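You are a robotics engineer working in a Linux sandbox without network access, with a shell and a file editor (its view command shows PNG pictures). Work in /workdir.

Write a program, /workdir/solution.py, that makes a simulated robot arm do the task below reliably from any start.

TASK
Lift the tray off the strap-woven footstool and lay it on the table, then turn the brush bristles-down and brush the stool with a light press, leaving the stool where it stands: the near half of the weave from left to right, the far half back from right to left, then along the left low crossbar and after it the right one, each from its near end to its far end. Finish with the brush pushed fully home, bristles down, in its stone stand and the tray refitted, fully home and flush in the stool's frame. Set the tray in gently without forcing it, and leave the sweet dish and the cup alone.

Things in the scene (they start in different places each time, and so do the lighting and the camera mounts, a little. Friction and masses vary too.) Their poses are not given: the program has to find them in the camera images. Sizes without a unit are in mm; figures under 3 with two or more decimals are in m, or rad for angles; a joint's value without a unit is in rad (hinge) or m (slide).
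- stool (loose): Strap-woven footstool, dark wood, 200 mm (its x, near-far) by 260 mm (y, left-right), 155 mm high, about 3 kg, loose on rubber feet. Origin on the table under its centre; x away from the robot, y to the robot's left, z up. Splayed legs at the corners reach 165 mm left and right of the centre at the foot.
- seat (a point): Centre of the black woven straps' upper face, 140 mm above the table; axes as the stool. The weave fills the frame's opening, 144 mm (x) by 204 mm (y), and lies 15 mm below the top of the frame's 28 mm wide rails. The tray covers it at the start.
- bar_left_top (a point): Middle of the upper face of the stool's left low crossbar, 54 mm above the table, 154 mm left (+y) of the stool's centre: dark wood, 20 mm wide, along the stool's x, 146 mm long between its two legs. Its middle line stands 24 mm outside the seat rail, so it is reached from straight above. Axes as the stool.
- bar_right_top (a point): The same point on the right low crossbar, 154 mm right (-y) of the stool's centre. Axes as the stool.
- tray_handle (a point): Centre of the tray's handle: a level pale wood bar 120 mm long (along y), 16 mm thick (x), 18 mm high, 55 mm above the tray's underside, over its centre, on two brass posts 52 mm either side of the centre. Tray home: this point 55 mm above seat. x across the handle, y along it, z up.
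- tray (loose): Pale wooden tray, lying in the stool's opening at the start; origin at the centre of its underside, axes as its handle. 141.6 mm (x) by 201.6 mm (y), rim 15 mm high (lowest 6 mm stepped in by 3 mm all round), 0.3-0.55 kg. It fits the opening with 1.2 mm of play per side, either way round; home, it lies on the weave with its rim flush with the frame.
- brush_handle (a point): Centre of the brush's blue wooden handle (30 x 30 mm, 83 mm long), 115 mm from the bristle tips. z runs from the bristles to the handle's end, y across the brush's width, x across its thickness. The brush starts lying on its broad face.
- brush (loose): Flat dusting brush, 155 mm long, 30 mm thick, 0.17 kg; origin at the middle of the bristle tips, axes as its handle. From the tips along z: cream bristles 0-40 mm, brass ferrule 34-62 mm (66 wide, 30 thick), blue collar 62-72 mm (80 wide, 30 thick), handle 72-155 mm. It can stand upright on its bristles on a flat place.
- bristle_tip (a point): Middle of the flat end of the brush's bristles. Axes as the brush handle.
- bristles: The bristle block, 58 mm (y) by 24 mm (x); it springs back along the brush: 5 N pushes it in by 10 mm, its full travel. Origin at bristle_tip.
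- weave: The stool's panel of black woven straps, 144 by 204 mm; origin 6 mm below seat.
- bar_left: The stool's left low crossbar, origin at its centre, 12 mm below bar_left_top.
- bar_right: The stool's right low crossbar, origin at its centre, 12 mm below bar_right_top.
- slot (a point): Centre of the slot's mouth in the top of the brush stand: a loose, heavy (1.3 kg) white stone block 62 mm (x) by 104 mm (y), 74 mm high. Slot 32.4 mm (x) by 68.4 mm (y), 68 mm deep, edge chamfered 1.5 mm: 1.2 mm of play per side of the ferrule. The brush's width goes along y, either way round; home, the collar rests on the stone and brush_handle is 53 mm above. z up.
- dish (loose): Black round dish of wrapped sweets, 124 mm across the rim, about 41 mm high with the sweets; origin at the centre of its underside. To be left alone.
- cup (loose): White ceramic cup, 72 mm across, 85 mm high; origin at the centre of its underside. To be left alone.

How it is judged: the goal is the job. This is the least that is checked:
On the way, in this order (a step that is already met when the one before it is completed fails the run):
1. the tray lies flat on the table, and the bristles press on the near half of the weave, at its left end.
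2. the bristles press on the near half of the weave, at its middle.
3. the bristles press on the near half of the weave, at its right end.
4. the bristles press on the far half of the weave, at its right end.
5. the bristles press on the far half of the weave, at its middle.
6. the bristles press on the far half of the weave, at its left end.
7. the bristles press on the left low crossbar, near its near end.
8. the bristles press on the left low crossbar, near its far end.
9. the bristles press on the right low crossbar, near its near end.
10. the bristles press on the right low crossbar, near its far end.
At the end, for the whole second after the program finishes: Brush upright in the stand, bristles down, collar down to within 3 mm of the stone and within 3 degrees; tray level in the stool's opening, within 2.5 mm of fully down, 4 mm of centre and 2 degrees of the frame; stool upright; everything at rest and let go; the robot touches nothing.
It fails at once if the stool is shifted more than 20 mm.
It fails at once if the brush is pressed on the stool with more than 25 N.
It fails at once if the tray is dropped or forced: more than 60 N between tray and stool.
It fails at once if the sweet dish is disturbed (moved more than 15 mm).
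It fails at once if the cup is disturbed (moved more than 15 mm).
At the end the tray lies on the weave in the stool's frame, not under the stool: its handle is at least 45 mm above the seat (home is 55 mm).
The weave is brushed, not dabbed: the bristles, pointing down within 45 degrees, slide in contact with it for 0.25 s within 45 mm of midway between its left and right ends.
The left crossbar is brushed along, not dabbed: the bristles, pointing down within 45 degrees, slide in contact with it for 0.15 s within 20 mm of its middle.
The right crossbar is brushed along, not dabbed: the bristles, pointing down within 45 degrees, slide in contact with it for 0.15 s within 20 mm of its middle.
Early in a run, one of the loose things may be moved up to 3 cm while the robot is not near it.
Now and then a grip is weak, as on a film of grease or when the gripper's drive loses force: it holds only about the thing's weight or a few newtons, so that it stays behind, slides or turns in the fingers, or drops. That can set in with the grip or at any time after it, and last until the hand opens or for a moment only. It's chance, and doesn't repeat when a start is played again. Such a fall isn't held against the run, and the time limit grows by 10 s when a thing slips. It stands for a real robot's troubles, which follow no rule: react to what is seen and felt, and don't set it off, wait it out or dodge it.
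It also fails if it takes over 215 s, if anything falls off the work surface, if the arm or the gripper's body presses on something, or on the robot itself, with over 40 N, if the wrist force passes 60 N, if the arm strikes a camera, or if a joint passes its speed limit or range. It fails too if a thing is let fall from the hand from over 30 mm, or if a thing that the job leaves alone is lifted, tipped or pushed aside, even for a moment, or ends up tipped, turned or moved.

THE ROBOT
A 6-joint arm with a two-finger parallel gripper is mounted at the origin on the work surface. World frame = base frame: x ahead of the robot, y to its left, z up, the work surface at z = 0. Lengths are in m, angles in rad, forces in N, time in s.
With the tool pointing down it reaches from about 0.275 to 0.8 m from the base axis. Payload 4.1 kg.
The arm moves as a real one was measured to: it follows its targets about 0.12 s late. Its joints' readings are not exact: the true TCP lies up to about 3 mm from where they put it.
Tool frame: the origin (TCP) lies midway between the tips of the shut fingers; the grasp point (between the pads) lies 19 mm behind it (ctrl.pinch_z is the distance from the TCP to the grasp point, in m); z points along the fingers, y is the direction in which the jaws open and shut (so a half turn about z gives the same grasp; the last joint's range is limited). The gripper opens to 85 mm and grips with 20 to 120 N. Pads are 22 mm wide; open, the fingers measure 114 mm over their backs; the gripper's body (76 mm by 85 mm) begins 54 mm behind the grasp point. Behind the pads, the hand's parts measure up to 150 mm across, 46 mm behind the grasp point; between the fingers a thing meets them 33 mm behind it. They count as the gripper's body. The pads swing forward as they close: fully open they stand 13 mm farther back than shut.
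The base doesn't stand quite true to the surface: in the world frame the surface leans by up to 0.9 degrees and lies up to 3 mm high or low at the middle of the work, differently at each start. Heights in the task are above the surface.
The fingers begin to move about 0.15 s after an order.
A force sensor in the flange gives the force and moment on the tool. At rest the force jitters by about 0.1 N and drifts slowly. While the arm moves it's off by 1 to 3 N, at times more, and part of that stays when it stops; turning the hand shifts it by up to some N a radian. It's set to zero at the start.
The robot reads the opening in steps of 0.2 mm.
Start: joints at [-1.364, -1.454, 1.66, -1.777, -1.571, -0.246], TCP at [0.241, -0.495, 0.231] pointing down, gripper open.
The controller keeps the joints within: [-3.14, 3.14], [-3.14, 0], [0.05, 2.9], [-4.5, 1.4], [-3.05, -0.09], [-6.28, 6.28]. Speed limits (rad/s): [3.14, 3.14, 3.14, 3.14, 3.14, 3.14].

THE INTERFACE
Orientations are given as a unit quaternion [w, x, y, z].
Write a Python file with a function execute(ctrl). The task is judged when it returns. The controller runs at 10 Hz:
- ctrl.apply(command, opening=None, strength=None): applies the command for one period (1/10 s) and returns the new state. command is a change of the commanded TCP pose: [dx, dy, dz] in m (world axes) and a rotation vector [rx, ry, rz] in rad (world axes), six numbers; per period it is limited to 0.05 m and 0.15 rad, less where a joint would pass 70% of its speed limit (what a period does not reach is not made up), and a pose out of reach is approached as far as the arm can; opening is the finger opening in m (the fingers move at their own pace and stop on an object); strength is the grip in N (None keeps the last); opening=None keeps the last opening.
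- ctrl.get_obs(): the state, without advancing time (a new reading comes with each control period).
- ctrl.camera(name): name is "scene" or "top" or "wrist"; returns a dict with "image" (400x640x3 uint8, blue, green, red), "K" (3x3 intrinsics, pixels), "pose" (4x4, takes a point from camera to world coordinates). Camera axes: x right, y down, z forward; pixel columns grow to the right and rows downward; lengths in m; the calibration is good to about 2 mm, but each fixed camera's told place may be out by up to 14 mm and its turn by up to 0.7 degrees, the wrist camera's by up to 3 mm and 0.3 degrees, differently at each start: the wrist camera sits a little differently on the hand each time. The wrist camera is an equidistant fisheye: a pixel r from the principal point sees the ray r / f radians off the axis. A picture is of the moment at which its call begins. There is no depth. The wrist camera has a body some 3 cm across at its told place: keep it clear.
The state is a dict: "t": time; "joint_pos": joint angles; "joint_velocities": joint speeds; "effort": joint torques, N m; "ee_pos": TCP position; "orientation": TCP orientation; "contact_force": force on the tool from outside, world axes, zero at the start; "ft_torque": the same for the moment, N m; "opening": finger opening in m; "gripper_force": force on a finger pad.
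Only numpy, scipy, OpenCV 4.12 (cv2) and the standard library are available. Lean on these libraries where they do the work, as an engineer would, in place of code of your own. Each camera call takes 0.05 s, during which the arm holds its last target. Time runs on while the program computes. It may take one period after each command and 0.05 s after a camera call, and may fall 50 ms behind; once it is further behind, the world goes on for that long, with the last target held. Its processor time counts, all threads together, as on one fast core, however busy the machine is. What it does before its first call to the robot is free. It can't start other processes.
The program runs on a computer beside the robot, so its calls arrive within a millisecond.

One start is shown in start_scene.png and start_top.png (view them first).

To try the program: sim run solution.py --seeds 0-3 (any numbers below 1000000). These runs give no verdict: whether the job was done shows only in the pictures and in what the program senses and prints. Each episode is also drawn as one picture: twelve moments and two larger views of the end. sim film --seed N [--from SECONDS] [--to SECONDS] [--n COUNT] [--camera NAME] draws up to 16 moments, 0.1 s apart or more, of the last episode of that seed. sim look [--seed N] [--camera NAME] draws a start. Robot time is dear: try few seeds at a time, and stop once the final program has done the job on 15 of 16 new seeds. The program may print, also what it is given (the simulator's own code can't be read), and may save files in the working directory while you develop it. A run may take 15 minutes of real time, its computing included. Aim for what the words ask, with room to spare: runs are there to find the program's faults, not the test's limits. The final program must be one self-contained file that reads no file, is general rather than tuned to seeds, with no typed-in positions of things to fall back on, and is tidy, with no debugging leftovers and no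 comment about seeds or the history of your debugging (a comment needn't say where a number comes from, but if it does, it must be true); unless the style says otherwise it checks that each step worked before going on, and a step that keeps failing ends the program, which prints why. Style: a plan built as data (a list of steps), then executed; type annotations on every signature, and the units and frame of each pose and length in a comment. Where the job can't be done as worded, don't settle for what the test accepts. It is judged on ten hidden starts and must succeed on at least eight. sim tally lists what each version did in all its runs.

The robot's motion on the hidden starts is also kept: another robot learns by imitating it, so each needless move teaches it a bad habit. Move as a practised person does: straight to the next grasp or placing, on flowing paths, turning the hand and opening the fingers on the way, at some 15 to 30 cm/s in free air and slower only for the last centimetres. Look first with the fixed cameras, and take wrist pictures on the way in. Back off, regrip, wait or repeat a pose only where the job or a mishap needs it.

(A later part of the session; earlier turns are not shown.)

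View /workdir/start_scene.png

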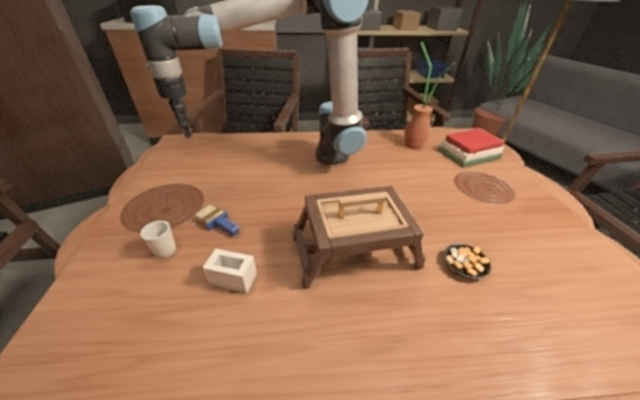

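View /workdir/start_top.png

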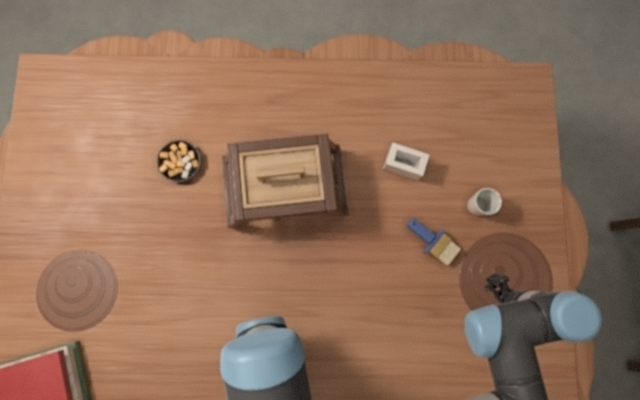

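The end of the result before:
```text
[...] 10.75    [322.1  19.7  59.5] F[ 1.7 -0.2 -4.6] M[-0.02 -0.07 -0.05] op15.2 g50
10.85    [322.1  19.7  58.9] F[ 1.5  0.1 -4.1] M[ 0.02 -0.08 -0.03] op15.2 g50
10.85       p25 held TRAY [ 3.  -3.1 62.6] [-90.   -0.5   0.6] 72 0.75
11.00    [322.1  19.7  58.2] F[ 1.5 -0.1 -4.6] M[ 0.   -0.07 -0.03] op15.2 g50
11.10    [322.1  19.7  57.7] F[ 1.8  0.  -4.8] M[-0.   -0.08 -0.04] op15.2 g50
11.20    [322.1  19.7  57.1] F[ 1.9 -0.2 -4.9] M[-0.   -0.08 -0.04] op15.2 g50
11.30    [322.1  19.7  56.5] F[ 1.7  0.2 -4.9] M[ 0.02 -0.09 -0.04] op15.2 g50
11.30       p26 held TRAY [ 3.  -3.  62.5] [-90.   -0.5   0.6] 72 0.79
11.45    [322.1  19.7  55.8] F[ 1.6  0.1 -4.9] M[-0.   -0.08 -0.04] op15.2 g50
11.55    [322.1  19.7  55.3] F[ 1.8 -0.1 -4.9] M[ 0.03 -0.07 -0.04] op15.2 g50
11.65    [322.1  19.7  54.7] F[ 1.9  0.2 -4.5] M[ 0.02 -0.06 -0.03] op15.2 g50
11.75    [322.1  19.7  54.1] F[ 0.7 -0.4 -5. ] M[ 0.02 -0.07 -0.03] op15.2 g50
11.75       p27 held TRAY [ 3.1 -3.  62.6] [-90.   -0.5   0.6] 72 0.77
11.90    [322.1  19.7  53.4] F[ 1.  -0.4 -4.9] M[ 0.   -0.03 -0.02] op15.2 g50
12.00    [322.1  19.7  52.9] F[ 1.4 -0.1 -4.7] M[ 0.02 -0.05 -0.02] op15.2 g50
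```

```bash
cd /workdir && python3 dev/pv.py 7 2 7 8 9 10 11
```

View /workdir/pics/z.png

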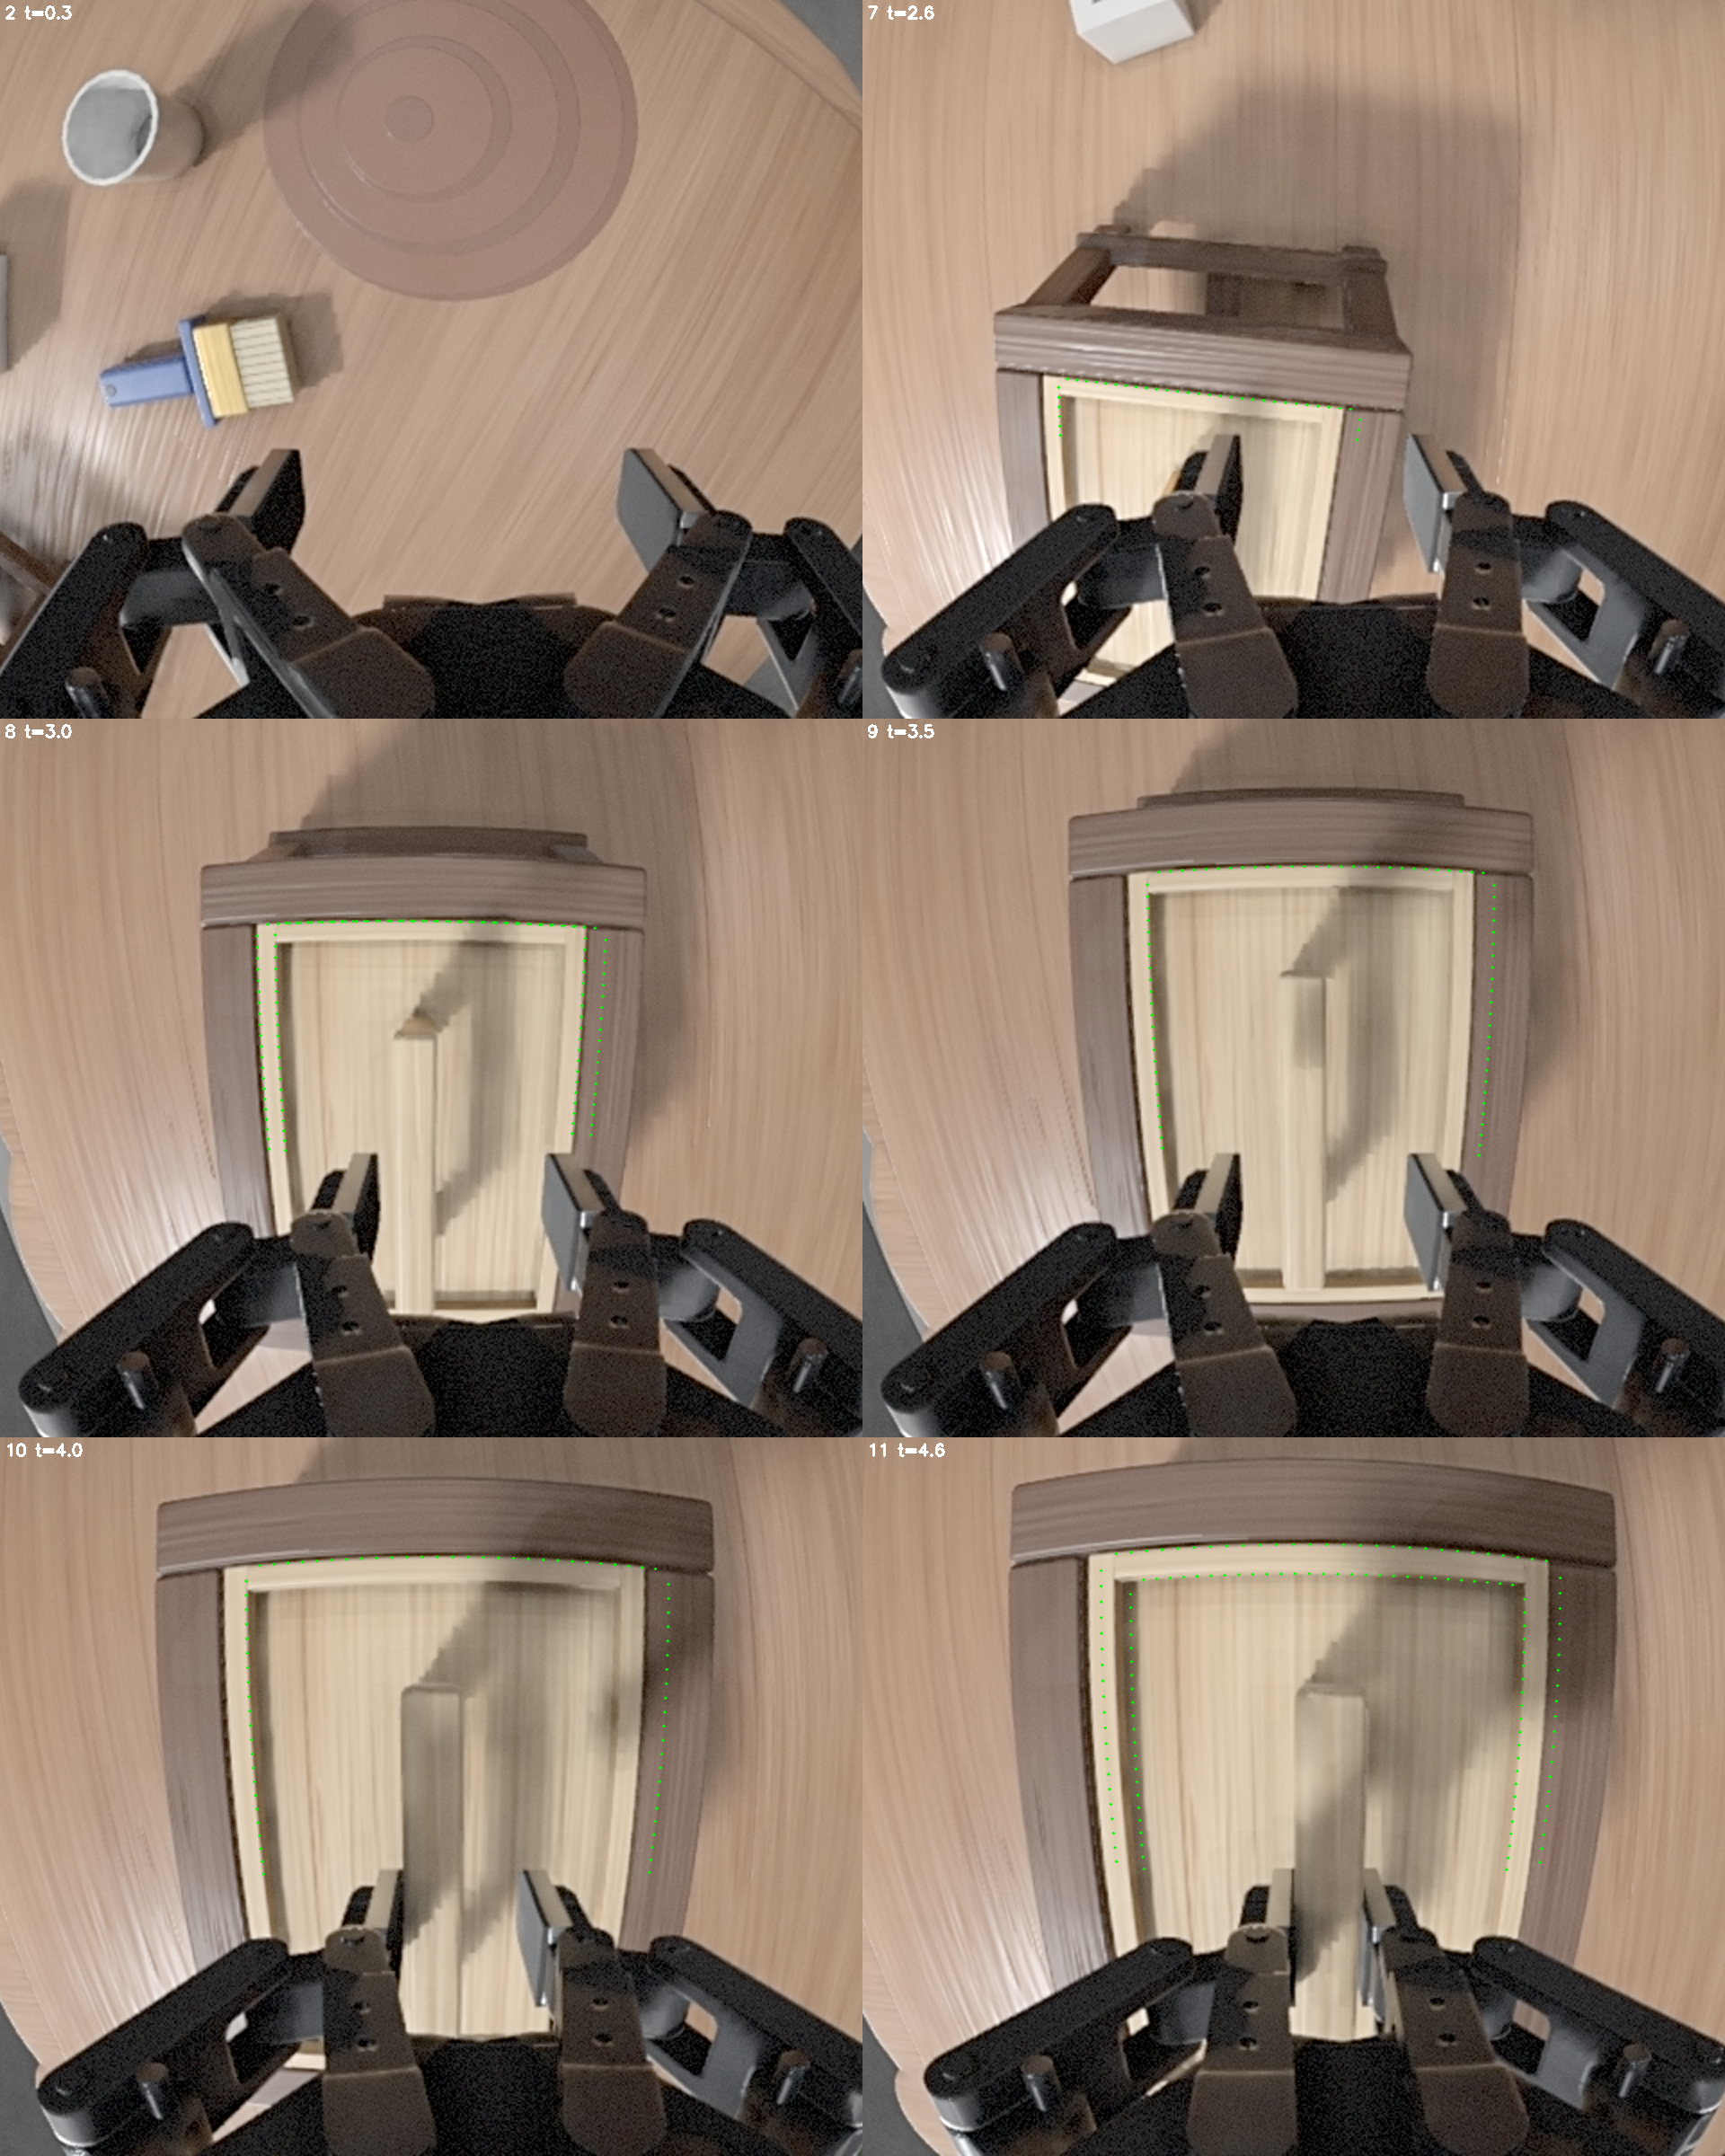

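```bash
cd /workdir && cat dev/t12.py | head -30; ls runs; cat > dev/t20.py <<'E'
from tools import *
import sys;sys.path.insert(0,'.');import solution as S
def view(r,k):
    c=r['pics'][k];T=tcp(c['obs'])
    return S.View(c['image'],c['K'],T@S.inv(r['mount'])@S.inv(T)@c['pose'],True,[(S.hand_boxes(c['obs']['opening']),T)])
np.set_printoptions(precision=2)
for n in range(2,8):
    r=load(n)
    for e in r['ev']:
        if e[2]=='fit' and e[3] in sys.argv[1:] and e[5]>=40 and e[6]>.5:
            sh=getattr(S,e[3]);v=view(r,e[1]);T=e[4]
            if e[3]=='TRAY' and e[1]%3: continue
            P,A=S.visible_edges(sh,T,v)
            w=v.project(S.carry(T,P));nrm=S.unit(v.project(S.carry(T,P+1e-5*A))-w)[:,::-1]*[1,-1]
            off,c=S.edge_offsets(v,w,nrm,2)
            out=P*(1-np.abs(A))*[1,1,0]
            o=v.project(S.carry(T,P+1e-3*out))-w;nrm*=np.sign((o*nrm).sum(1))[:,None]
            w=w[:,None]
            d=S.log_colour(v.sample(w-1.5*nrm[:,None]))-S.log_colour(v.sample(w+1.5*nrm[:,None]));d=d[:,0]
            s=''
            for ax in (0,1):
                for sg in (1,-1):
                    g=(out[:,ax]*sg>1e-3)
                    if g.sum()>6:s+=' | c%.2f/%.2f L%.2f Y%.2f'%(*np.percentile(c[g],[25,50]),np.median(d[g,0]),np.median(d[g,1]))
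            print(n,e[1],e[3],r['pics'][e[1]]['held'],'%d %.2f'%e[5:7],s)
E
python3 dev/t20.py SEATED_TRAY TRAY
```

```bash
cd /workdir && python3 dev/t20.py STOOL STAND | cut -c1-170
```

```text
from tools import *
import sys;sys.path.insert(0,'.');import solution as S
def view(r,k,thing):
    c=r['pics'][k];T=tcp(c['obs']);v=S.View(c['image'],c['K'],T@S.inv(r['mount'])@S.inv(T)@c['pose'],True,[(S.hand_boxes(c['obs']['opening']),T)])
    if c['held'] and c['held']!=thing:v.screens.append((getattr(S,c['held'].upper()).solid+[[-.002],[.002]],T@c['grip']))
    if thing!='stool' and c['poses']:v.screens.append((S.STOOL.solid,c['poses']['stool']))
    return v
if __name__=='__main__':
  for n,ks,kh,ends in ((3,range(77,84),111,111),(2,range(90,99),100,100)):
    r=load(n);c=r['pics'][kh];print('brush when in',fmt(tcp(c['obs'])@c['grip']))
    for k in ks:
        v=view(r,k,'stand');T=c['poses']['stand'];T=S.Thing('',S.STAND,T).steady_pose
        for i in range(3):f=S.fit_edges(S.STAND,T,v,np.array([.01,.01,.005,.006,.006,.1]),(6,4,3,2));T=S.Thing('',S.STAND,f.pose).steady_pose
        print(k,fmt(T),f.seen,'%.2f'%f.agreed)
  for n,ks in ((3,(1,2,25,26,27,28)),(2,(1,2,23,24,25,26,27)),(1,(1,22,23,24,25,26))):
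    r=load(n);c=r['pics'][ks[-1]+1];print('held',fmt(tcp(c['obs'])@r['pics'][ks[-1]+2]['grip']@S.inv(S.BRUSH.rest)))
    for k in ks[1:]:
        v=view(r,k,'brush');T=S.Thing('',S.BRUSH,r['pics'][4 if k<4 else ks[-1]+1]['poses']['brush']).steady_pose
        for i in range(3):f=S.fit_edges(S.BRUSH,T,v,np.array([.005,.01,.01,.1,.006,.006]),(6,4,3,2));T=S.Thing('',S.BRUSH,f.pose).steady_pose
        print(k,fmt(T@S.inv(S.BRUSH.rest)),f.seen,'%.2f'%f.agreed)
r000.pkl
r001.pkl
r002.pkl
r003.pkl
r004.pkl
r005.pkl
r006.pkl
r007.pkl
2 7 SEATED_TRAY None 51 0.96  | c0.80/0.83 L1.22 Y0.03 | c0.20/0.23 L-0.11 Y0.09 | c0.35/0.38 L-0.56 Y0.09
2 8 SEATED_TRAY None 72 1.00  | c0.84/0.90 L1.27 Y0.01 | c0.54/0.62 L0.80 Y0.03 | c0.27/0.29 L-0.32 Y0.07
2 9 SEATED_TRAY None 76 1.00  | c0.88/0.97 L1.31 Y-0.02 | c0.57/0.62 L0.79 Y0.02 | c0.62/0.66 L0.88 Y-0.00
2 10 SEATED_TRAY tray 70 1.00  | c0.98/1.03 L1.45 Y-0.05 | c0.55/0.56 L0.71 Y0.01 | c0.67/0.70 L0.95 Y-0.01
2 12 TRAY tray 70 1.00  | c0.53/0.55 L0.61 Y0.02 | c0.25/0.30 L0.32 Y0.05 | c0.35/0.44 L0.57 Y0.05
2 15 TRAY tray 70 0.98  | c0.27/0.46 L0.48 Y0.06 | c0.33/0.40 L0.46 Y0.04 | c0.31/0.34 L0.39 Y0.06
2 18 TRAY tray 70 1.00  | c0.38/0.46 L0.50 Y0.06 | c0.53/0.59 L0.70 Y0.01 | c0.42/0.46 L0.50 Y0.05
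2 108 TRAY None 105 1.00  | c0.43/0.47 L0.54 Y0.05 | c0.53/0.55 L0.65 Y0.03 | c0.46/0.48 L0.54 Y0.05
2 111 TRAY tray 70 1.00  | c0.35/0.41 L0.41 Y0.06 | c0.46/0.53 L0.62 Y0.03 | c0.37/0.40 L0.47 Y0.05
2 114 TRAY tray 70 1.00  | c0.52/0.55 L0.61 Y0.03 | c0.23/0.27 L0.30 Y0.05 | c0.27/0.29 L0.32 Y0.06
2 117 TRAY tray 70 1.00  | c0.57/0.60 L0.71 Y0.06 | c0.63/0.71 L0.88 Y-0.02 | c0.62/0.67 L0.86 Y0.02
2 120 TRAY None 74 1.00  | c0.90/0.94 L1.34 Y-0.05 | c0.52/0.58 L0.72 Y0.02 | c0.66/0.70 L0.91 Y-0.00
3 2 SEATED_TRAY None 58 1.00  | c0.27/0.34 L0.29 Y0.05 | c0.37/0.50 L0.54 Y0.04
3 2 SEATED_TRAY None 59 0.62  | c0.35/0.36 L-0.01 Y0.04 | c0.41/0.46 L0.51 Y0.04
3 7 SEATED_TRAY None 65 0.57  | c0.74/0.76 L0.94 Y0.07 | c0.82/0.87 L1.32 Y0.02 | c0.06/0.11 L0.07 Y0.02
3 7 SEATED_TRAY None 59 1.00  | c0.74/0.76 L0.94 Y0.07 | c0.84/0.89 L1.32 Y0.02 | c0.57/0.59 L0.97 Y0.03
3 8 SEATED_TRAY None 79 1.00  | c0.75/0.79 L1.04 Y0.06 | c0.80/0.90 L1.31 Y0.01 | c0.74/0.80 L1.29 Y-0.01
3 9 SEATED_TRAY None 74 1.00  | c0.76/0.83 L1.11 Y0.05 | c0.89/0.92 L1.39 Y0.01 | c0.74/0.80 L1.30 Y-0.00
3 10 SEATED_TRAY tray 70 1.00  | c0.75/0.81 L1.09 Y0.05 | c0.82/0.87 L1.32 Y0.02 | c0.75/0.82 L1.38 Y-0.02
3 12 TRAY tray 70 1.00  | c0.69/0.76 L1.02 Y0.02 | c0.24/0.28 L0.30 Y0.02 | c0.36/0.40 L0.46 Y0.01
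3 15 TRAY tray 70 1.00  | c0.64/0.69 L0.79 Y-0.00 | c0.26/0.30 L0.32 Y0.02 | c0.33/0.36 L0.38 Y0.01
3 18 TRAY tray 70 1.00  | c0.32/0.35 L0.36 Y0.02 | c0.38/0.45 L0.49 Y0.01 | c0.48/0.55 L0.68 Y-0.00
3 21 TRAY tray 70 1.00  | c0.36/0.37 L0.40 Y0.01 | c0.40/0.46 L0.53 Y0.01 | c0.49/0.54 L0.72 Y0.00
3 117 TRAY None 121 1.00  | c0.23/0.29 L0.38 Y0.02 | c0.32/0.35 L0.40 Y0.02 | c0.19/0.23 L0.24 Y0.04 | c0.67/0.69 L0.96 Y-0.03
3 120 TRAY tray 70 1.00  | c0.36/0.36 L0.38 Y0.01 | c0.42/0.47 L0.54 Y0.01 | c0.51/0.58 L0.74 Y-0.00
3 123 TRAY tray 70 0.96  | c0.65/0.72 L0.77 Y-0.00 | c0.37/0.43 L0.51 Y0.02 | c0.27/0.31 L0.27 Y0.02
3 126 TRAY tray 70 1.00  | c0.60/0.63 L0.76 Y0.07 | c0.63/0.67 L0.86 Y0.02 | c0.61/0.67 L0.97 Y0.05
3 129 TRAY tray 70 1.00  | c0.70/0.74 L0.95 Y0.06 | c0.63/0.69 L0.90 Y0.07 | c0.80/0.84 L1.41 Y0.00
4 2 SEATED_TRAY None 52 0.86  | c0.27/0.31 L0.36 Y0.05 | c0.63/0.76 L0.73 Y0.06
4 2 SEATED_TRAY None 61 0.86  | c0.27/0.31 L0.35 Y0.05 | c0.65/0.75 L0.72 Y0.06
4 3 SEATED_TRAY None 51 0.93  | c0.26/0.29 L0.36 Y0.05 | c0.56/0.61 L0.75 Y0.05
4 7 SEATED_TRAY None 47 1.00  | c0.61/0.62 L0.82 Y0.06 | c0.73/0.75 L1.00 Y0.04 | c0.62/0.66 L0.97 Y0.04
4 8 SEATED_TRAY None 74 1.00  | c0.65/0.68 L0.94 Y0.05 | c0.73/0.78 L1.06 Y0.03 | c0.62/0.66 L0.95 Y0.04
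4 9 SEATED_TRAY None 72 1.00  | c0.69/0.71 L0.97 Y0.05 | c0.77/0.82 L1.05 Y0.03 | c0.54/0.57 L0.82 Y0.04
4 10 SEATED_TRAY tray 68 1.00  | c0.72/0.76 L1.05 Y0.05 | c0.71/0.75 L0.99 Y0.04 | c0.61/0.65 L0.93 Y0.04
4 12 TRAY tray 68 1.00  | c0.58/0.62 L0.85 Y0.01 | c0.23/0.26 L0.26 Y0.04 | c0.33/0.38 L0.49 Y0.06
4 15 TRAY tray 68 1.00  | c0.30/0.31 L0.35 Y0.03 | c0.23/0.26 L0.28 Y0.04 | c0.27/0.30 L0.32 Y0.04
4 18 TRAY tray 68 1.00  | c0.46/0.48 L0.54 Y0.04 | c0.34/0.36 L0.39 Y0.03 | c0.42/0.46 L0.55 Y0.03
4 84 TRAY None 43 1.00  | c0.44/0.52 L0.59 Y0.03 | c0.48/0.51 L0.55 Y0.04
4 87 TRAY None 72 1.00  | c0.45/0.47 L0.54 Y0.03 | c0.34/0.38 L0.40 Y0.03 | c0.54/0.60 L0.77 Y0.03
4 90 TRAY tray 68 1.00  | c0.27/0.30 L0.33 Y0.04 | c0.23/0.25 L0.25 Y0.03 | c0.23/0.25 L0.28 Y0.04
4 93 TRAY tray 68 1.00  | c0.73/0.76 L1.10 Y0.03 | c0.24/0.28 L0.28 Y0.04 | c0.49/0.53 L0.70 Y0.05
4 96 TRAY tray 68 1.00  | c0.52/0.55 L0.71 Y0.07 | c0.53/0.57 L0.69 Y0.06 | c0.61/0.66 L0.89 Y0.05
4 99 TRAY None 72 1.00  | c0.73/0.76 L1.06 Y0.04 | c0.69/0.73 L0.96 Y0.04 | c0.60/0.65 L0.93 Y0.04
5 2 SEATED_TRAY None 45 1.00  | c0.42/0.46 L0.50 Y0.06 | c0.56/0.60 L0.70 Y0.04
5 7 SEATED_TRAY None 66 1.00  | c0.77/0.80 L1.14 Y0.04 | c0.73/0.76 L1.11 Y0.05 | c0.69/0.76 L1.15 Y0.04
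5 7 SEATED_TRAY None 64 1.00  | c0.77/0.80 L1.14 Y0.04 | c0.73/0.75 L1.11 Y0.05 | c0.69/0.76 L1.15 Y0.04
5 8 SEATED_TRAY None 78 1.00  | c0.76/0.79 L1.15 Y0.03 | c0.74/0.78 L1.14 Y0.05 | c0.68/0.70 L1.06 Y0.04
5 9 SEATED_TRAY None 74 1.00  | c0.79/0.86 L1.23 Y0.03 | c0.73/0.81 L1.13 Y0.04 | c0.74/0.79 L1.18 Y0.03
5 10 SEATED_TRAY tray 70 0.86  | c0.06/0.07 L-0.04 Y0.02 | c0.90/0.93 L1.43 Y0.02 | c0.75/0.78 L1.11 Y0.03
5 12 TRAY tray 70 1.00  | c0.58/0.60 L0.67 Y0.01 | c0.37/0.38 L0.43 Y0.03 | c0.27/0.52 L0.73 Y0.06
5 15 TRAY tray 70 1.00  | c0.44/0.46 L0.50 Y0.03 | c0.37/0.42 L0.49 Y0.04 | c0.35/0.40 L0.47 Y0.03
5 18 TRAY tray 70 1.00  | c0.47/0.50 L0.57 Y0.02 | c0.41/0.42 L0.48 Y0.02 | c0.46/0.50 L0.60 Y0.03
5 21 TRAY None 74 1.00  | c0.47/0.49 L0.58 Y0.02 | c0.42/0.46 L0.56 Y0.03 | c0.61/0.71 L0.89 Y0.01
5 90 TRAY None 78 1.00  | c0.45/0.49 L0.55 Y0.02 | c0.44/0.46 L0.55 Y0.03 | c0.70/0.75 L0.94 Y0.01
5 93 TRAY tray 70 1.00  | c0.51/0.54 L0.64 Y0.02 | c0.28/0.32 L0.38 Y0.03 | c0.25/0.30 L0.34 Y0.04
5 96 TRAY tray 70 1.00  | c0.89/0.95 L1.66 Y-0.07 | c0.28/0.29 L0.33 Y0.03 | c0.60/0.65 L0.83 Y0.06
5 99 TRAY tray 70 1.00  | c0.62/0.70 L0.88 Y0.06 | c0.62/0.65 L0.86 Y0.07 | c0.60/0.73 L0.92 Y0.05
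6 2 SEATED_TRAY None 53 1.00  | c0.57/0.59 L0.72 Y0.05 | c0.61/0.70 L0.65 Y0.04
6 2 SEATED_TRAY None 50 1.00  | c0.57/0.59 L0.72 Y0.06 | c0.60/0.67 L0.70 Y0.04
6 7 SEATED_TRAY None 60 1.00  | c0.57/0.64 L0.81 Y0.04 | c0.81/0.86 L1.36 Y-0.01 | c0.71/0.76 L1.13 Y0.01
6 8 SEATED_TRAY None 80 1.00  | c0.68/0.73 L1.02 Y0.02 | c0.86/0.88 L1.47 Y-0.02 | c0.70/0.74 L1.11 Y0.00
6 9 SEATED_TRAY None 74 1.00  | c0.68/0.75 L1.11 Y0.01 | c0.91/0.95 L1.57 Y-0.04 | c0.75/0.79 L1.27 Y-0.03
6 10 SEATED_TRAY tray 70 1.00  | c0.80/0.85 L1.31 Y0.01 | c0.79/0.85 L1.25 Y-0.01 | c0.76/0.78 L1.27 Y-0.03
6 12 TRAY tray 70 1.00  | c0.68/0.70 L1.11 Y-0.00 | c0.22/0.25 L0.24 Y0.02 | c0.36/0.53 L0.70 Y0.02
6 15 TRAY tray 70 1.00  | c0.43/0.51 L0.51 Y-0.00 | c0.45/0.53 L0.59 Y-0.00 | c0.31/0.36 L0.40 Y0.01
6 18 TRAY tray 70 1.00  | c0.61/0.67 L0.90 Y-0.02 | c0.54/0.57 L0.68 Y-0.00 | c0.46/0.49 L0.59 Y0.01
6 81 TRAY None 130 0.88  | c0.79/0.85 L1.22 Y-0.05 | c0.40/0.47 L0.48 Y0.01 | c0.59/0.62 L-0.81 Y0.05 | c0.70/0.74 L0.91 Y-0.03
6 84 TRAY None 76 1.00  | c0.68/0.71 L0.95 Y-0.03 | c0.54/0.57 L0.69 Y-0.00 | c0.54/0.60 L0.75 Y-0.00
6 87 TRAY tray 70 1.00  | c0.33/0.39 L0.40 Y-0.00 | c0.46/0.59 L0.73 Y-0.01 | c0.26/0.32 L0.31 Y0.01
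6 90 TRAY tray 70 1.00  | c0.84/0.87 L1.59 Y-0.06 | c0.18/0.23 L0.23 Y0.02 | c0.53/0.61 L0.90 Y0.03
6 93 TRAY tray 70 1.00  | c0.75/0.76 L1.16 Y0.02 | c0.55/0.64 L0.81 Y0.04 | c0.70/0.75 L1.23 Y0.01
6 96 TRAY None 74 1.00  | c0.78/0.85 L1.32 Y-0.01 | c0.80/0.85 L1.30 Y0.01 | c0.77/0.80 L1.32 Y-0.03
7 2 SEATED_TRAY None 53 0.95  | c0.79/0.81 L-0.81 Y0.05 | c0.32/0.34 L0.19 Y0.01
7 8 SEATED_TRAY None 71 0.93  | c0.66/0.70 L-0.86 Y0.07 | c0.07/0.10 L0.08 Y0.01 | c0.70/0.76 L1.19 Y0.01
7 8 SEATED_TRAY None 67 1.00  | c0.91/0.94 L1.58 Y-0.04 | c0.74/0.78 L1.08 Y0.03 | c0.71/0.76 L1.17 Y0.01
7 9 SEATED_TRAY None 78 0.94  | c0.68/0.70 L-0.92 Y0.07 | c0.07/0.12 L0.12 Y0.01 | c0.74/0.80 L1.29 Y-0.02
7 10 SEATED_TRAY None 72 0.86  | c0.73/0.76 L-0.96 Y0.09 | c0.08/0.12 L0.13 Y0.01 | c0.71/0.78 L1.30 Y-0.01
7 11 SEATED_TRAY tray 72 0.64  | c0.00/0.14 L0.21 Y-0.01 | c0.24/0.28 L-0.27 Y0.02 | c0.20/0.25 L-0.27 Y0.02
7 15 TRAY tray 50 0.68  | c0.16/0.19 L0.15 Y-0.02 | c0.30/0.33 L-0.17 Y0.01 | c0.20/0.28 L-0.26 Y0.01
7 18 TRAY tray 72 0.68  | c0.15/0.16 L0.04 Y-0.01 | c0.24/0.28 L-0.28 Y0.02 | c0.18/0.30 L-0.23 Y0.01
7 21 TRAY tray 72 0.70  | c0.13/0.15 L0.02 Y-0.01 | c0.24/0.32 L-0.35 Y0.03 | c0.13/0.18 L-0.19 Y0.00
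7 24 TRAY tray 72 0.75  | c0.11/0.13 L0.07 Y-0.02 | c0.24/0.32 L-0.34 Y0.03 | c0.13/0.21 L-0.20 Y0.00
7 27 TRAY tray 72 0.77  | c0.10/0.13 L0.05 Y-0.01 | c0.24/0.31 L-0.32 Y0.03 | c0.13/0.24 L-0.24 Y0.00
7 102 TRAY None 130 0.78  | c0.52/0.58 L0.45 Y0.02 | c0.52/0.55 L0.58 Y0.00 | c0.64/0.67 L-0.75 Y0.06 | c0.68/0.74 L0.98 Y-0.04
7 105 TRAY None 77 1.00  | c0.51/0.54 L0.66 Y0.03 | c0.67/0.74 L0.93 Y-0.00 | c0.49/0.60 L0.76 Y0.02
7 108 TRAY tray 66 0.71  | c0.80/0.87 L1.23 Y-0.04 | c0.05/0.08 L-0.02 Y-0.00 | c0.26/0.34 L0.38 Y0.03
7 111 TRAY tray 66 0.63  | c0.67/0.70 L0.88 Y0.05 | c0.04/0.05 L-0.05 Y0.00 | c0.65/0.69 L1.02 Y0.04
```

```text
2 50 STOOL brush 137 0.62  | c0.24/0.68 L-0.64 Y-0.02 | c0.04/0.07 L-0.01 Y0.00 | c0.16/0.39 L0.03 Y0.00
2 51 STOOL brush 177 0.56  | c0.37/0.44 L-0.51 Y-0.02 | c0.03/0.06 L-0.01 Y-0.01 | c0.06/0.24 L-0.29 Y-0.02 | c0.30/0.44 L0.03 Y0.02
2 51 STOOL brush 176 0.59  | c0.33/0.40 L-0.49 Y-0.02 | c0.04/0.07 L-0.01 Y-0.00 | c0.06/0.24 L-0.27 Y-0.02 | c0.24/0.42 L0.02 Y0.01
2 51 STOOL brush 177 0.57  | c0.39/0.49 L-0.51 Y-0.02 | c0.04/0.06 L-0.02 Y-0.00 | c0.06/0.24 L-0.29 Y-0.02 | c0.28/0.39 L0.08 Y0.02
2 52 STOOL brush 91 0.70  | c0.21/0.39 L-0.42 Y-0.03 | c0.04/0.14 L-0.02 Y-0.01 | c0.03/0.12 L-0.05 Y-0.02
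2 88 STAND brush 74 0.75  | c0.25/0.41 L0.29 Y0.07 | c0.00/0.02 L0.03 Y-0.01 | c0.11/0.42 L0.31 Y0.07 | c0.01/0.02 L0.01 Y0.00
2 92 STAND brush 145 0.94  | c0.23/0.30 L0.25 Y0.06 | c0.30/0.32 L0.40 Y0.03 | c0.11/0.25 L-0.06 Y0.01 | c0.29/0.36 L0.30 Y0.07
2 112 STOOL tray 99 0.72  | c0.32/0.82 L-0.73 Y-0.03 | c0.09/0.17 L0.01 Y-0.00 | c0.17/0.39 L0.00 Y0.00
2 113 STOOL tray 140 0.70  | c0.24/0.35 L-0.42 Y-0.01 | c0.11/0.32 L0.03 Y-0.01 | c0.17/0.42 L0.02 Y0.01
2 114 STOOL tray 82 0.91  | c0.23/0.44 L0.03 Y0.01 | c0.04/0.10 L0.02 Y0.00 | c0.02/0.23 L-0.00 Y-0.00
3 40 STOOL brush 173 0.75  | c0.31/0.34 L-0.39 Y-0.05 | c0.24/0.33 L-0.36 Y-0.03 | c0.14/0.23 L-0.03 Y-0.00
3 40 STOOL brush 173 0.75  | c0.31/0.34 L-0.39 Y-0.05 | c0.24/0.33 L-0.36 Y-0.03 | c0.14/0.23 L-0.03 Y-0.00
3 77 STAND brush 140 0.81  | c0.32/0.40 L0.38 Y-0.00 | c0.40/0.48 L0.38 Y-0.01 | c0.32/0.40 L0.33 Y-0.01 | c0.41/0.43 L0.39 Y-0.01
3 78 STAND brush 126 0.90  | c0.05/0.27 L-0.03 Y-0.01 | c0.39/0.42 L0.42 Y-0.01 | c0.38/0.43 L0.35 Y-0.01 | c0.29/0.38 L0.30 Y-0.01
3 87 STAND brush 130 0.67  | c0.04/0.49 L0.09 Y0.18 | c0.19/0.32 L0.14 Y-0.02 | c0.26/0.39 L0.32 Y-0.01 | c0.26/0.30 L0.16 Y-0.01
3 88 STAND brush 122 0.91  | c0.29/0.30 L0.28 Y-0.00 | c0.38/0.42 L0.44 Y-0.01 | c0.41/0.43 L0.38 Y-0.01 | c0.27/0.40 L0.32 Y-0.01
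3 122 STOOL tray 57 0.57  | c0.28/0.48 L-0.06 Y-0.02 | c0.13/0.42 L0.02 Y-0.02
3 123 STOOL tray 67 0.73  | c0.37/0.46 L-0.44 Y-0.06 | c0.21/0.36 L-0.07 Y-0.02
3 124 STOOL tray 80 0.67  | c0.33/0.44 L-0.42 Y-0.06 | c0.03/0.04 L-0.02 Y0.00 | c0.05/0.30 L0.00 Y0.00
3 125 STOOL tray 48 0.57  | c0.32/0.36 L-0.36 Y-0.06 | c0.01/0.06 L-0.06 Y0.00 | c0.01/0.03 L-0.00 Y-0.00
4 32 STOOL brush 162 0.76  | c0.30/0.35 L-0.41 Y-0.04 | c0.18/0.29 L-0.32 Y-0.02 | c0.22/0.40 L-0.09 Y-0.00
4 32 STOOL brush 163 0.75  | c0.30/0.35 L-0.41 Y-0.04 | c0.14/0.29 L-0.31 Y-0.02 | c0.22/0.40 L-0.09 Y-0.00
4 68 STAND brush 101 1.00  | c0.03/0.22 L0.05 Y0.03 | c0.09/0.25 L0.11 Y0.03 | c0.22/0.24 L0.20 Y0.04 | c0.02/0.05 L0.02 Y0.01
4 69 STAND brush 157 0.77  | c0.26/0.28 L0.02 Y0.03 | c0.09/0.28 L-0.01 Y0.03 | c0.20/0.27 L0.15 Y0.04 | c0.03/0.34 L0.22 Y0.02
4 70 STAND brush 198 0.78  | c0.22/0.30 L0.02 Y0.03 | c0.12/0.29 L-0.03 Y0.02 | c0.12/0.29 L-0.02 Y0.03 | c0.21/0.27 L0.18 Y0.02
4 71 STAND brush 191 0.78  | c0.19/0.31 L0.06 Y0.02 | c0.14/0.30 L0.05 Y0.02 | c0.11/0.30 L0.02 Y0.02 | c0.19/0.28 L0.32 Y0.01
4 72 STAND brush 123 0.96  | c0.21/0.33 L0.34 Y0.03 | c0.29/0.31 L0.34 Y0.02 | c0.28/0.35 L0.22 Y0.02 | c0.31/0.40 L0.40 Y0.04
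4 90 STOOL tray 106 0.54  | c0.52/0.54 L-0.12 Y0.01 | c0.31/0.45 L0.24 Y0.03 | c0.34/0.47 L-0.21 Y-0.01
4 91 STOOL tray 153 0.69  | c0.38/0.44 L-0.37 Y-0.05 | c0.17/0.31 L0.22 Y-0.00 | c0.31/0.46 L-0.01 Y0.00
4 92 STOOL tray 70 0.88  | c0.36/0.42 L-0.41 Y-0.05 | c0.04/0.05 L0.05 Y-0.00 | c0.01/0.41 L-0.07 Y0.00
5 33 STOOL brush 114 0.88  | c0.23/0.43 L-0.56 Y-0.05 | c0.04/0.07 L-0.00 Y0.00 | c0.17/0.39 L-0.11 Y-0.00
5 74 STAND brush 128 0.91  | c0.36/0.39 L0.39 Y0.02 | c0.38/0.41 L0.48 Y0.03 | c0.33/0.39 L0.33 Y0.01 | c0.23/0.38 L0.36 Y0.01
5 75 STAND brush 115 0.56  | c0.36/0.39 L0.34 Y0.01 | c0.35/0.43 L0.46 Y0.00 | c0.24/0.37 L0.32 Y0.01 | c0.25/0.38 L0.42 Y0.01
5 75 STAND brush 124 0.56  | c0.35/0.39 L0.35 Y0.01 | c0.35/0.42 L0.45 Y0.01 | c0.26/0.36 L0.32 Y0.01 | c0.25/0.38 L0.42 Y0.01
5 93 STOOL tray 101 0.62  | c0.44/0.89 L-1.34 Y-0.07 | c0.31/0.48 L-0.15 Y-0.00 | c0.30/0.50 L-0.18 Y-0.02
5 94 STOOL tray 162 0.82  | c0.20/0.35 L-0.37 Y-0.05 | c0.12/0.40 L0.02 Y0.00 | c0.27/0.45 L-0.10 Y-0.01
5 95 STOOL tray 73 0.69  | c0.25/0.30 L-0.31 Y-0.05 | c0.01/0.03 L0.01 Y-0.00 | c0.01/0.32 L-0.01 Y-0.00
6 31 STOOL brush 116 0.66  | c0.25/0.32 L-0.11 Y-0.03 | c0.04/0.08 L-0.01 Y0.00 | c0.16/0.34 L-0.02 Y-0.00
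6 69 STAND brush 108 0.90  | c0.10/0.40 L0.40 Y0.01 | c0.15/0.34 L0.13 Y0.01 | c0.61/0.64 L0.76 Y-0.00 | c0.16/0.62 L0.75 Y0.00
6 69 STAND brush 90 0.89  | c0.10/0.39 L0.41 Y0.01 | c0.15/0.33 L0.14 Y0.01 | c0.61/0.64 L0.76 Y0.00 | c0.16/0.62 L0.75 Y0.00
6 70 STAND brush 118 0.89  | c0.10/0.31 L0.18 Y-0.00 | c0.13/0.31 L0.14 Y0.01 | c0.58/0.64 L0.73 Y-0.00 | c0.40/0.45 L0.48 Y0.00
6 87 STOOL tray 96 0.81  | c0.24/0.39 L0.25 Y0.02 | c0.12/0.23 L0.13 Y0.01 | c0.16/0.39 L0.01 Y-0.00
6 88 STOOL tray 137 0.83  | c0.33/0.37 L-0.36 Y-0.04 | c0.27/0.51 L-0.17 Y0.01 | c0.29/0.44 L-0.03 Y0.00
6 89 STOOL tray 84 0.65  | c0.24/0.30 L-0.14 Y-0.04 | c0.04/0.09 L-0.03 Y0.00 | c0.01/0.25 L0.01 Y-0.00
7 49 STOOL brush 152 0.89  | c0.05/0.09 L-0.05 Y-0.00 | c0.27/0.31 L-0.31 Y-0.03 | c0.11/0.23 L-0.17 Y-0.03 | c0.15/0.42 L-0.04 Y0.01
7 49 STOOL brush 161 0.85  | c0.05/0.09 L-0.06 Y-0.00 | c0.27/0.31 L-0.31 Y-0.03 | c0.11/0.23 L-0.17 Y-0.03 | c0.18/0.46 L-0.03 Y0.01
7 50 STOOL brush 157 0.83  | c0.05/0.09 L-0.05 Y-0.01 | c0.27/0.31 L-0.32 Y-0.02 | c0.10/0.16 L-0.06 Y-0.01 | c0.16/0.39 L-0.01 Y0.02
7 51 STOOL brush 158 0.77  | c0.03/0.10 L-0.06 Y-0.00 | c0.26/0.30 L-0.31 Y-0.02 | c0.02/0.11 L-0.05 Y-0.01 | c0.53/0.64 L-0.36 Y0.02
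7 90 STAND brush 76 0.88  | c0.38/0.40 L0.39 Y0.02 | c0.52/0.59 L-0.69 Y0.02 | c0.33/0.36 L0.32 Y0.02 | c0.35/0.47 L0.39 Y0.01
7 91 STAND brush 116 0.89  | c0.37/0.47 L0.57 Y-0.00 | c0.25/0.48 L0.13 Y0.01 | c0.25/0.31 L-0.24 Y0.02 | c0.24/0.41 L0.39 Y0.01
7 108 STOOL tray 96 0.60  | c0.19/0.51 L-0.44 Y-0.03 | c0.20/0.39 L-0.04 Y0.00 | c0.78/0.80 L-1.07 Y-0.05 | c0.35/0.59 L-0.54 Y-0.03
7 109 STOOL tray 160 0.79  | c0.28/0.35 L-0.30 Y-0.03 | c0.30/0.43 L-0.05 Y0.01 | c0.40/0.57 L-0.50 Y-0.02
7 110 STOOL tray 81 0.63  | c0.31/0.40 L-0.41 Y-0.02 | c0.06/0.11 L0.03 Y-0.00 | c0.42/0.58 L-0.07 Y0.00
```

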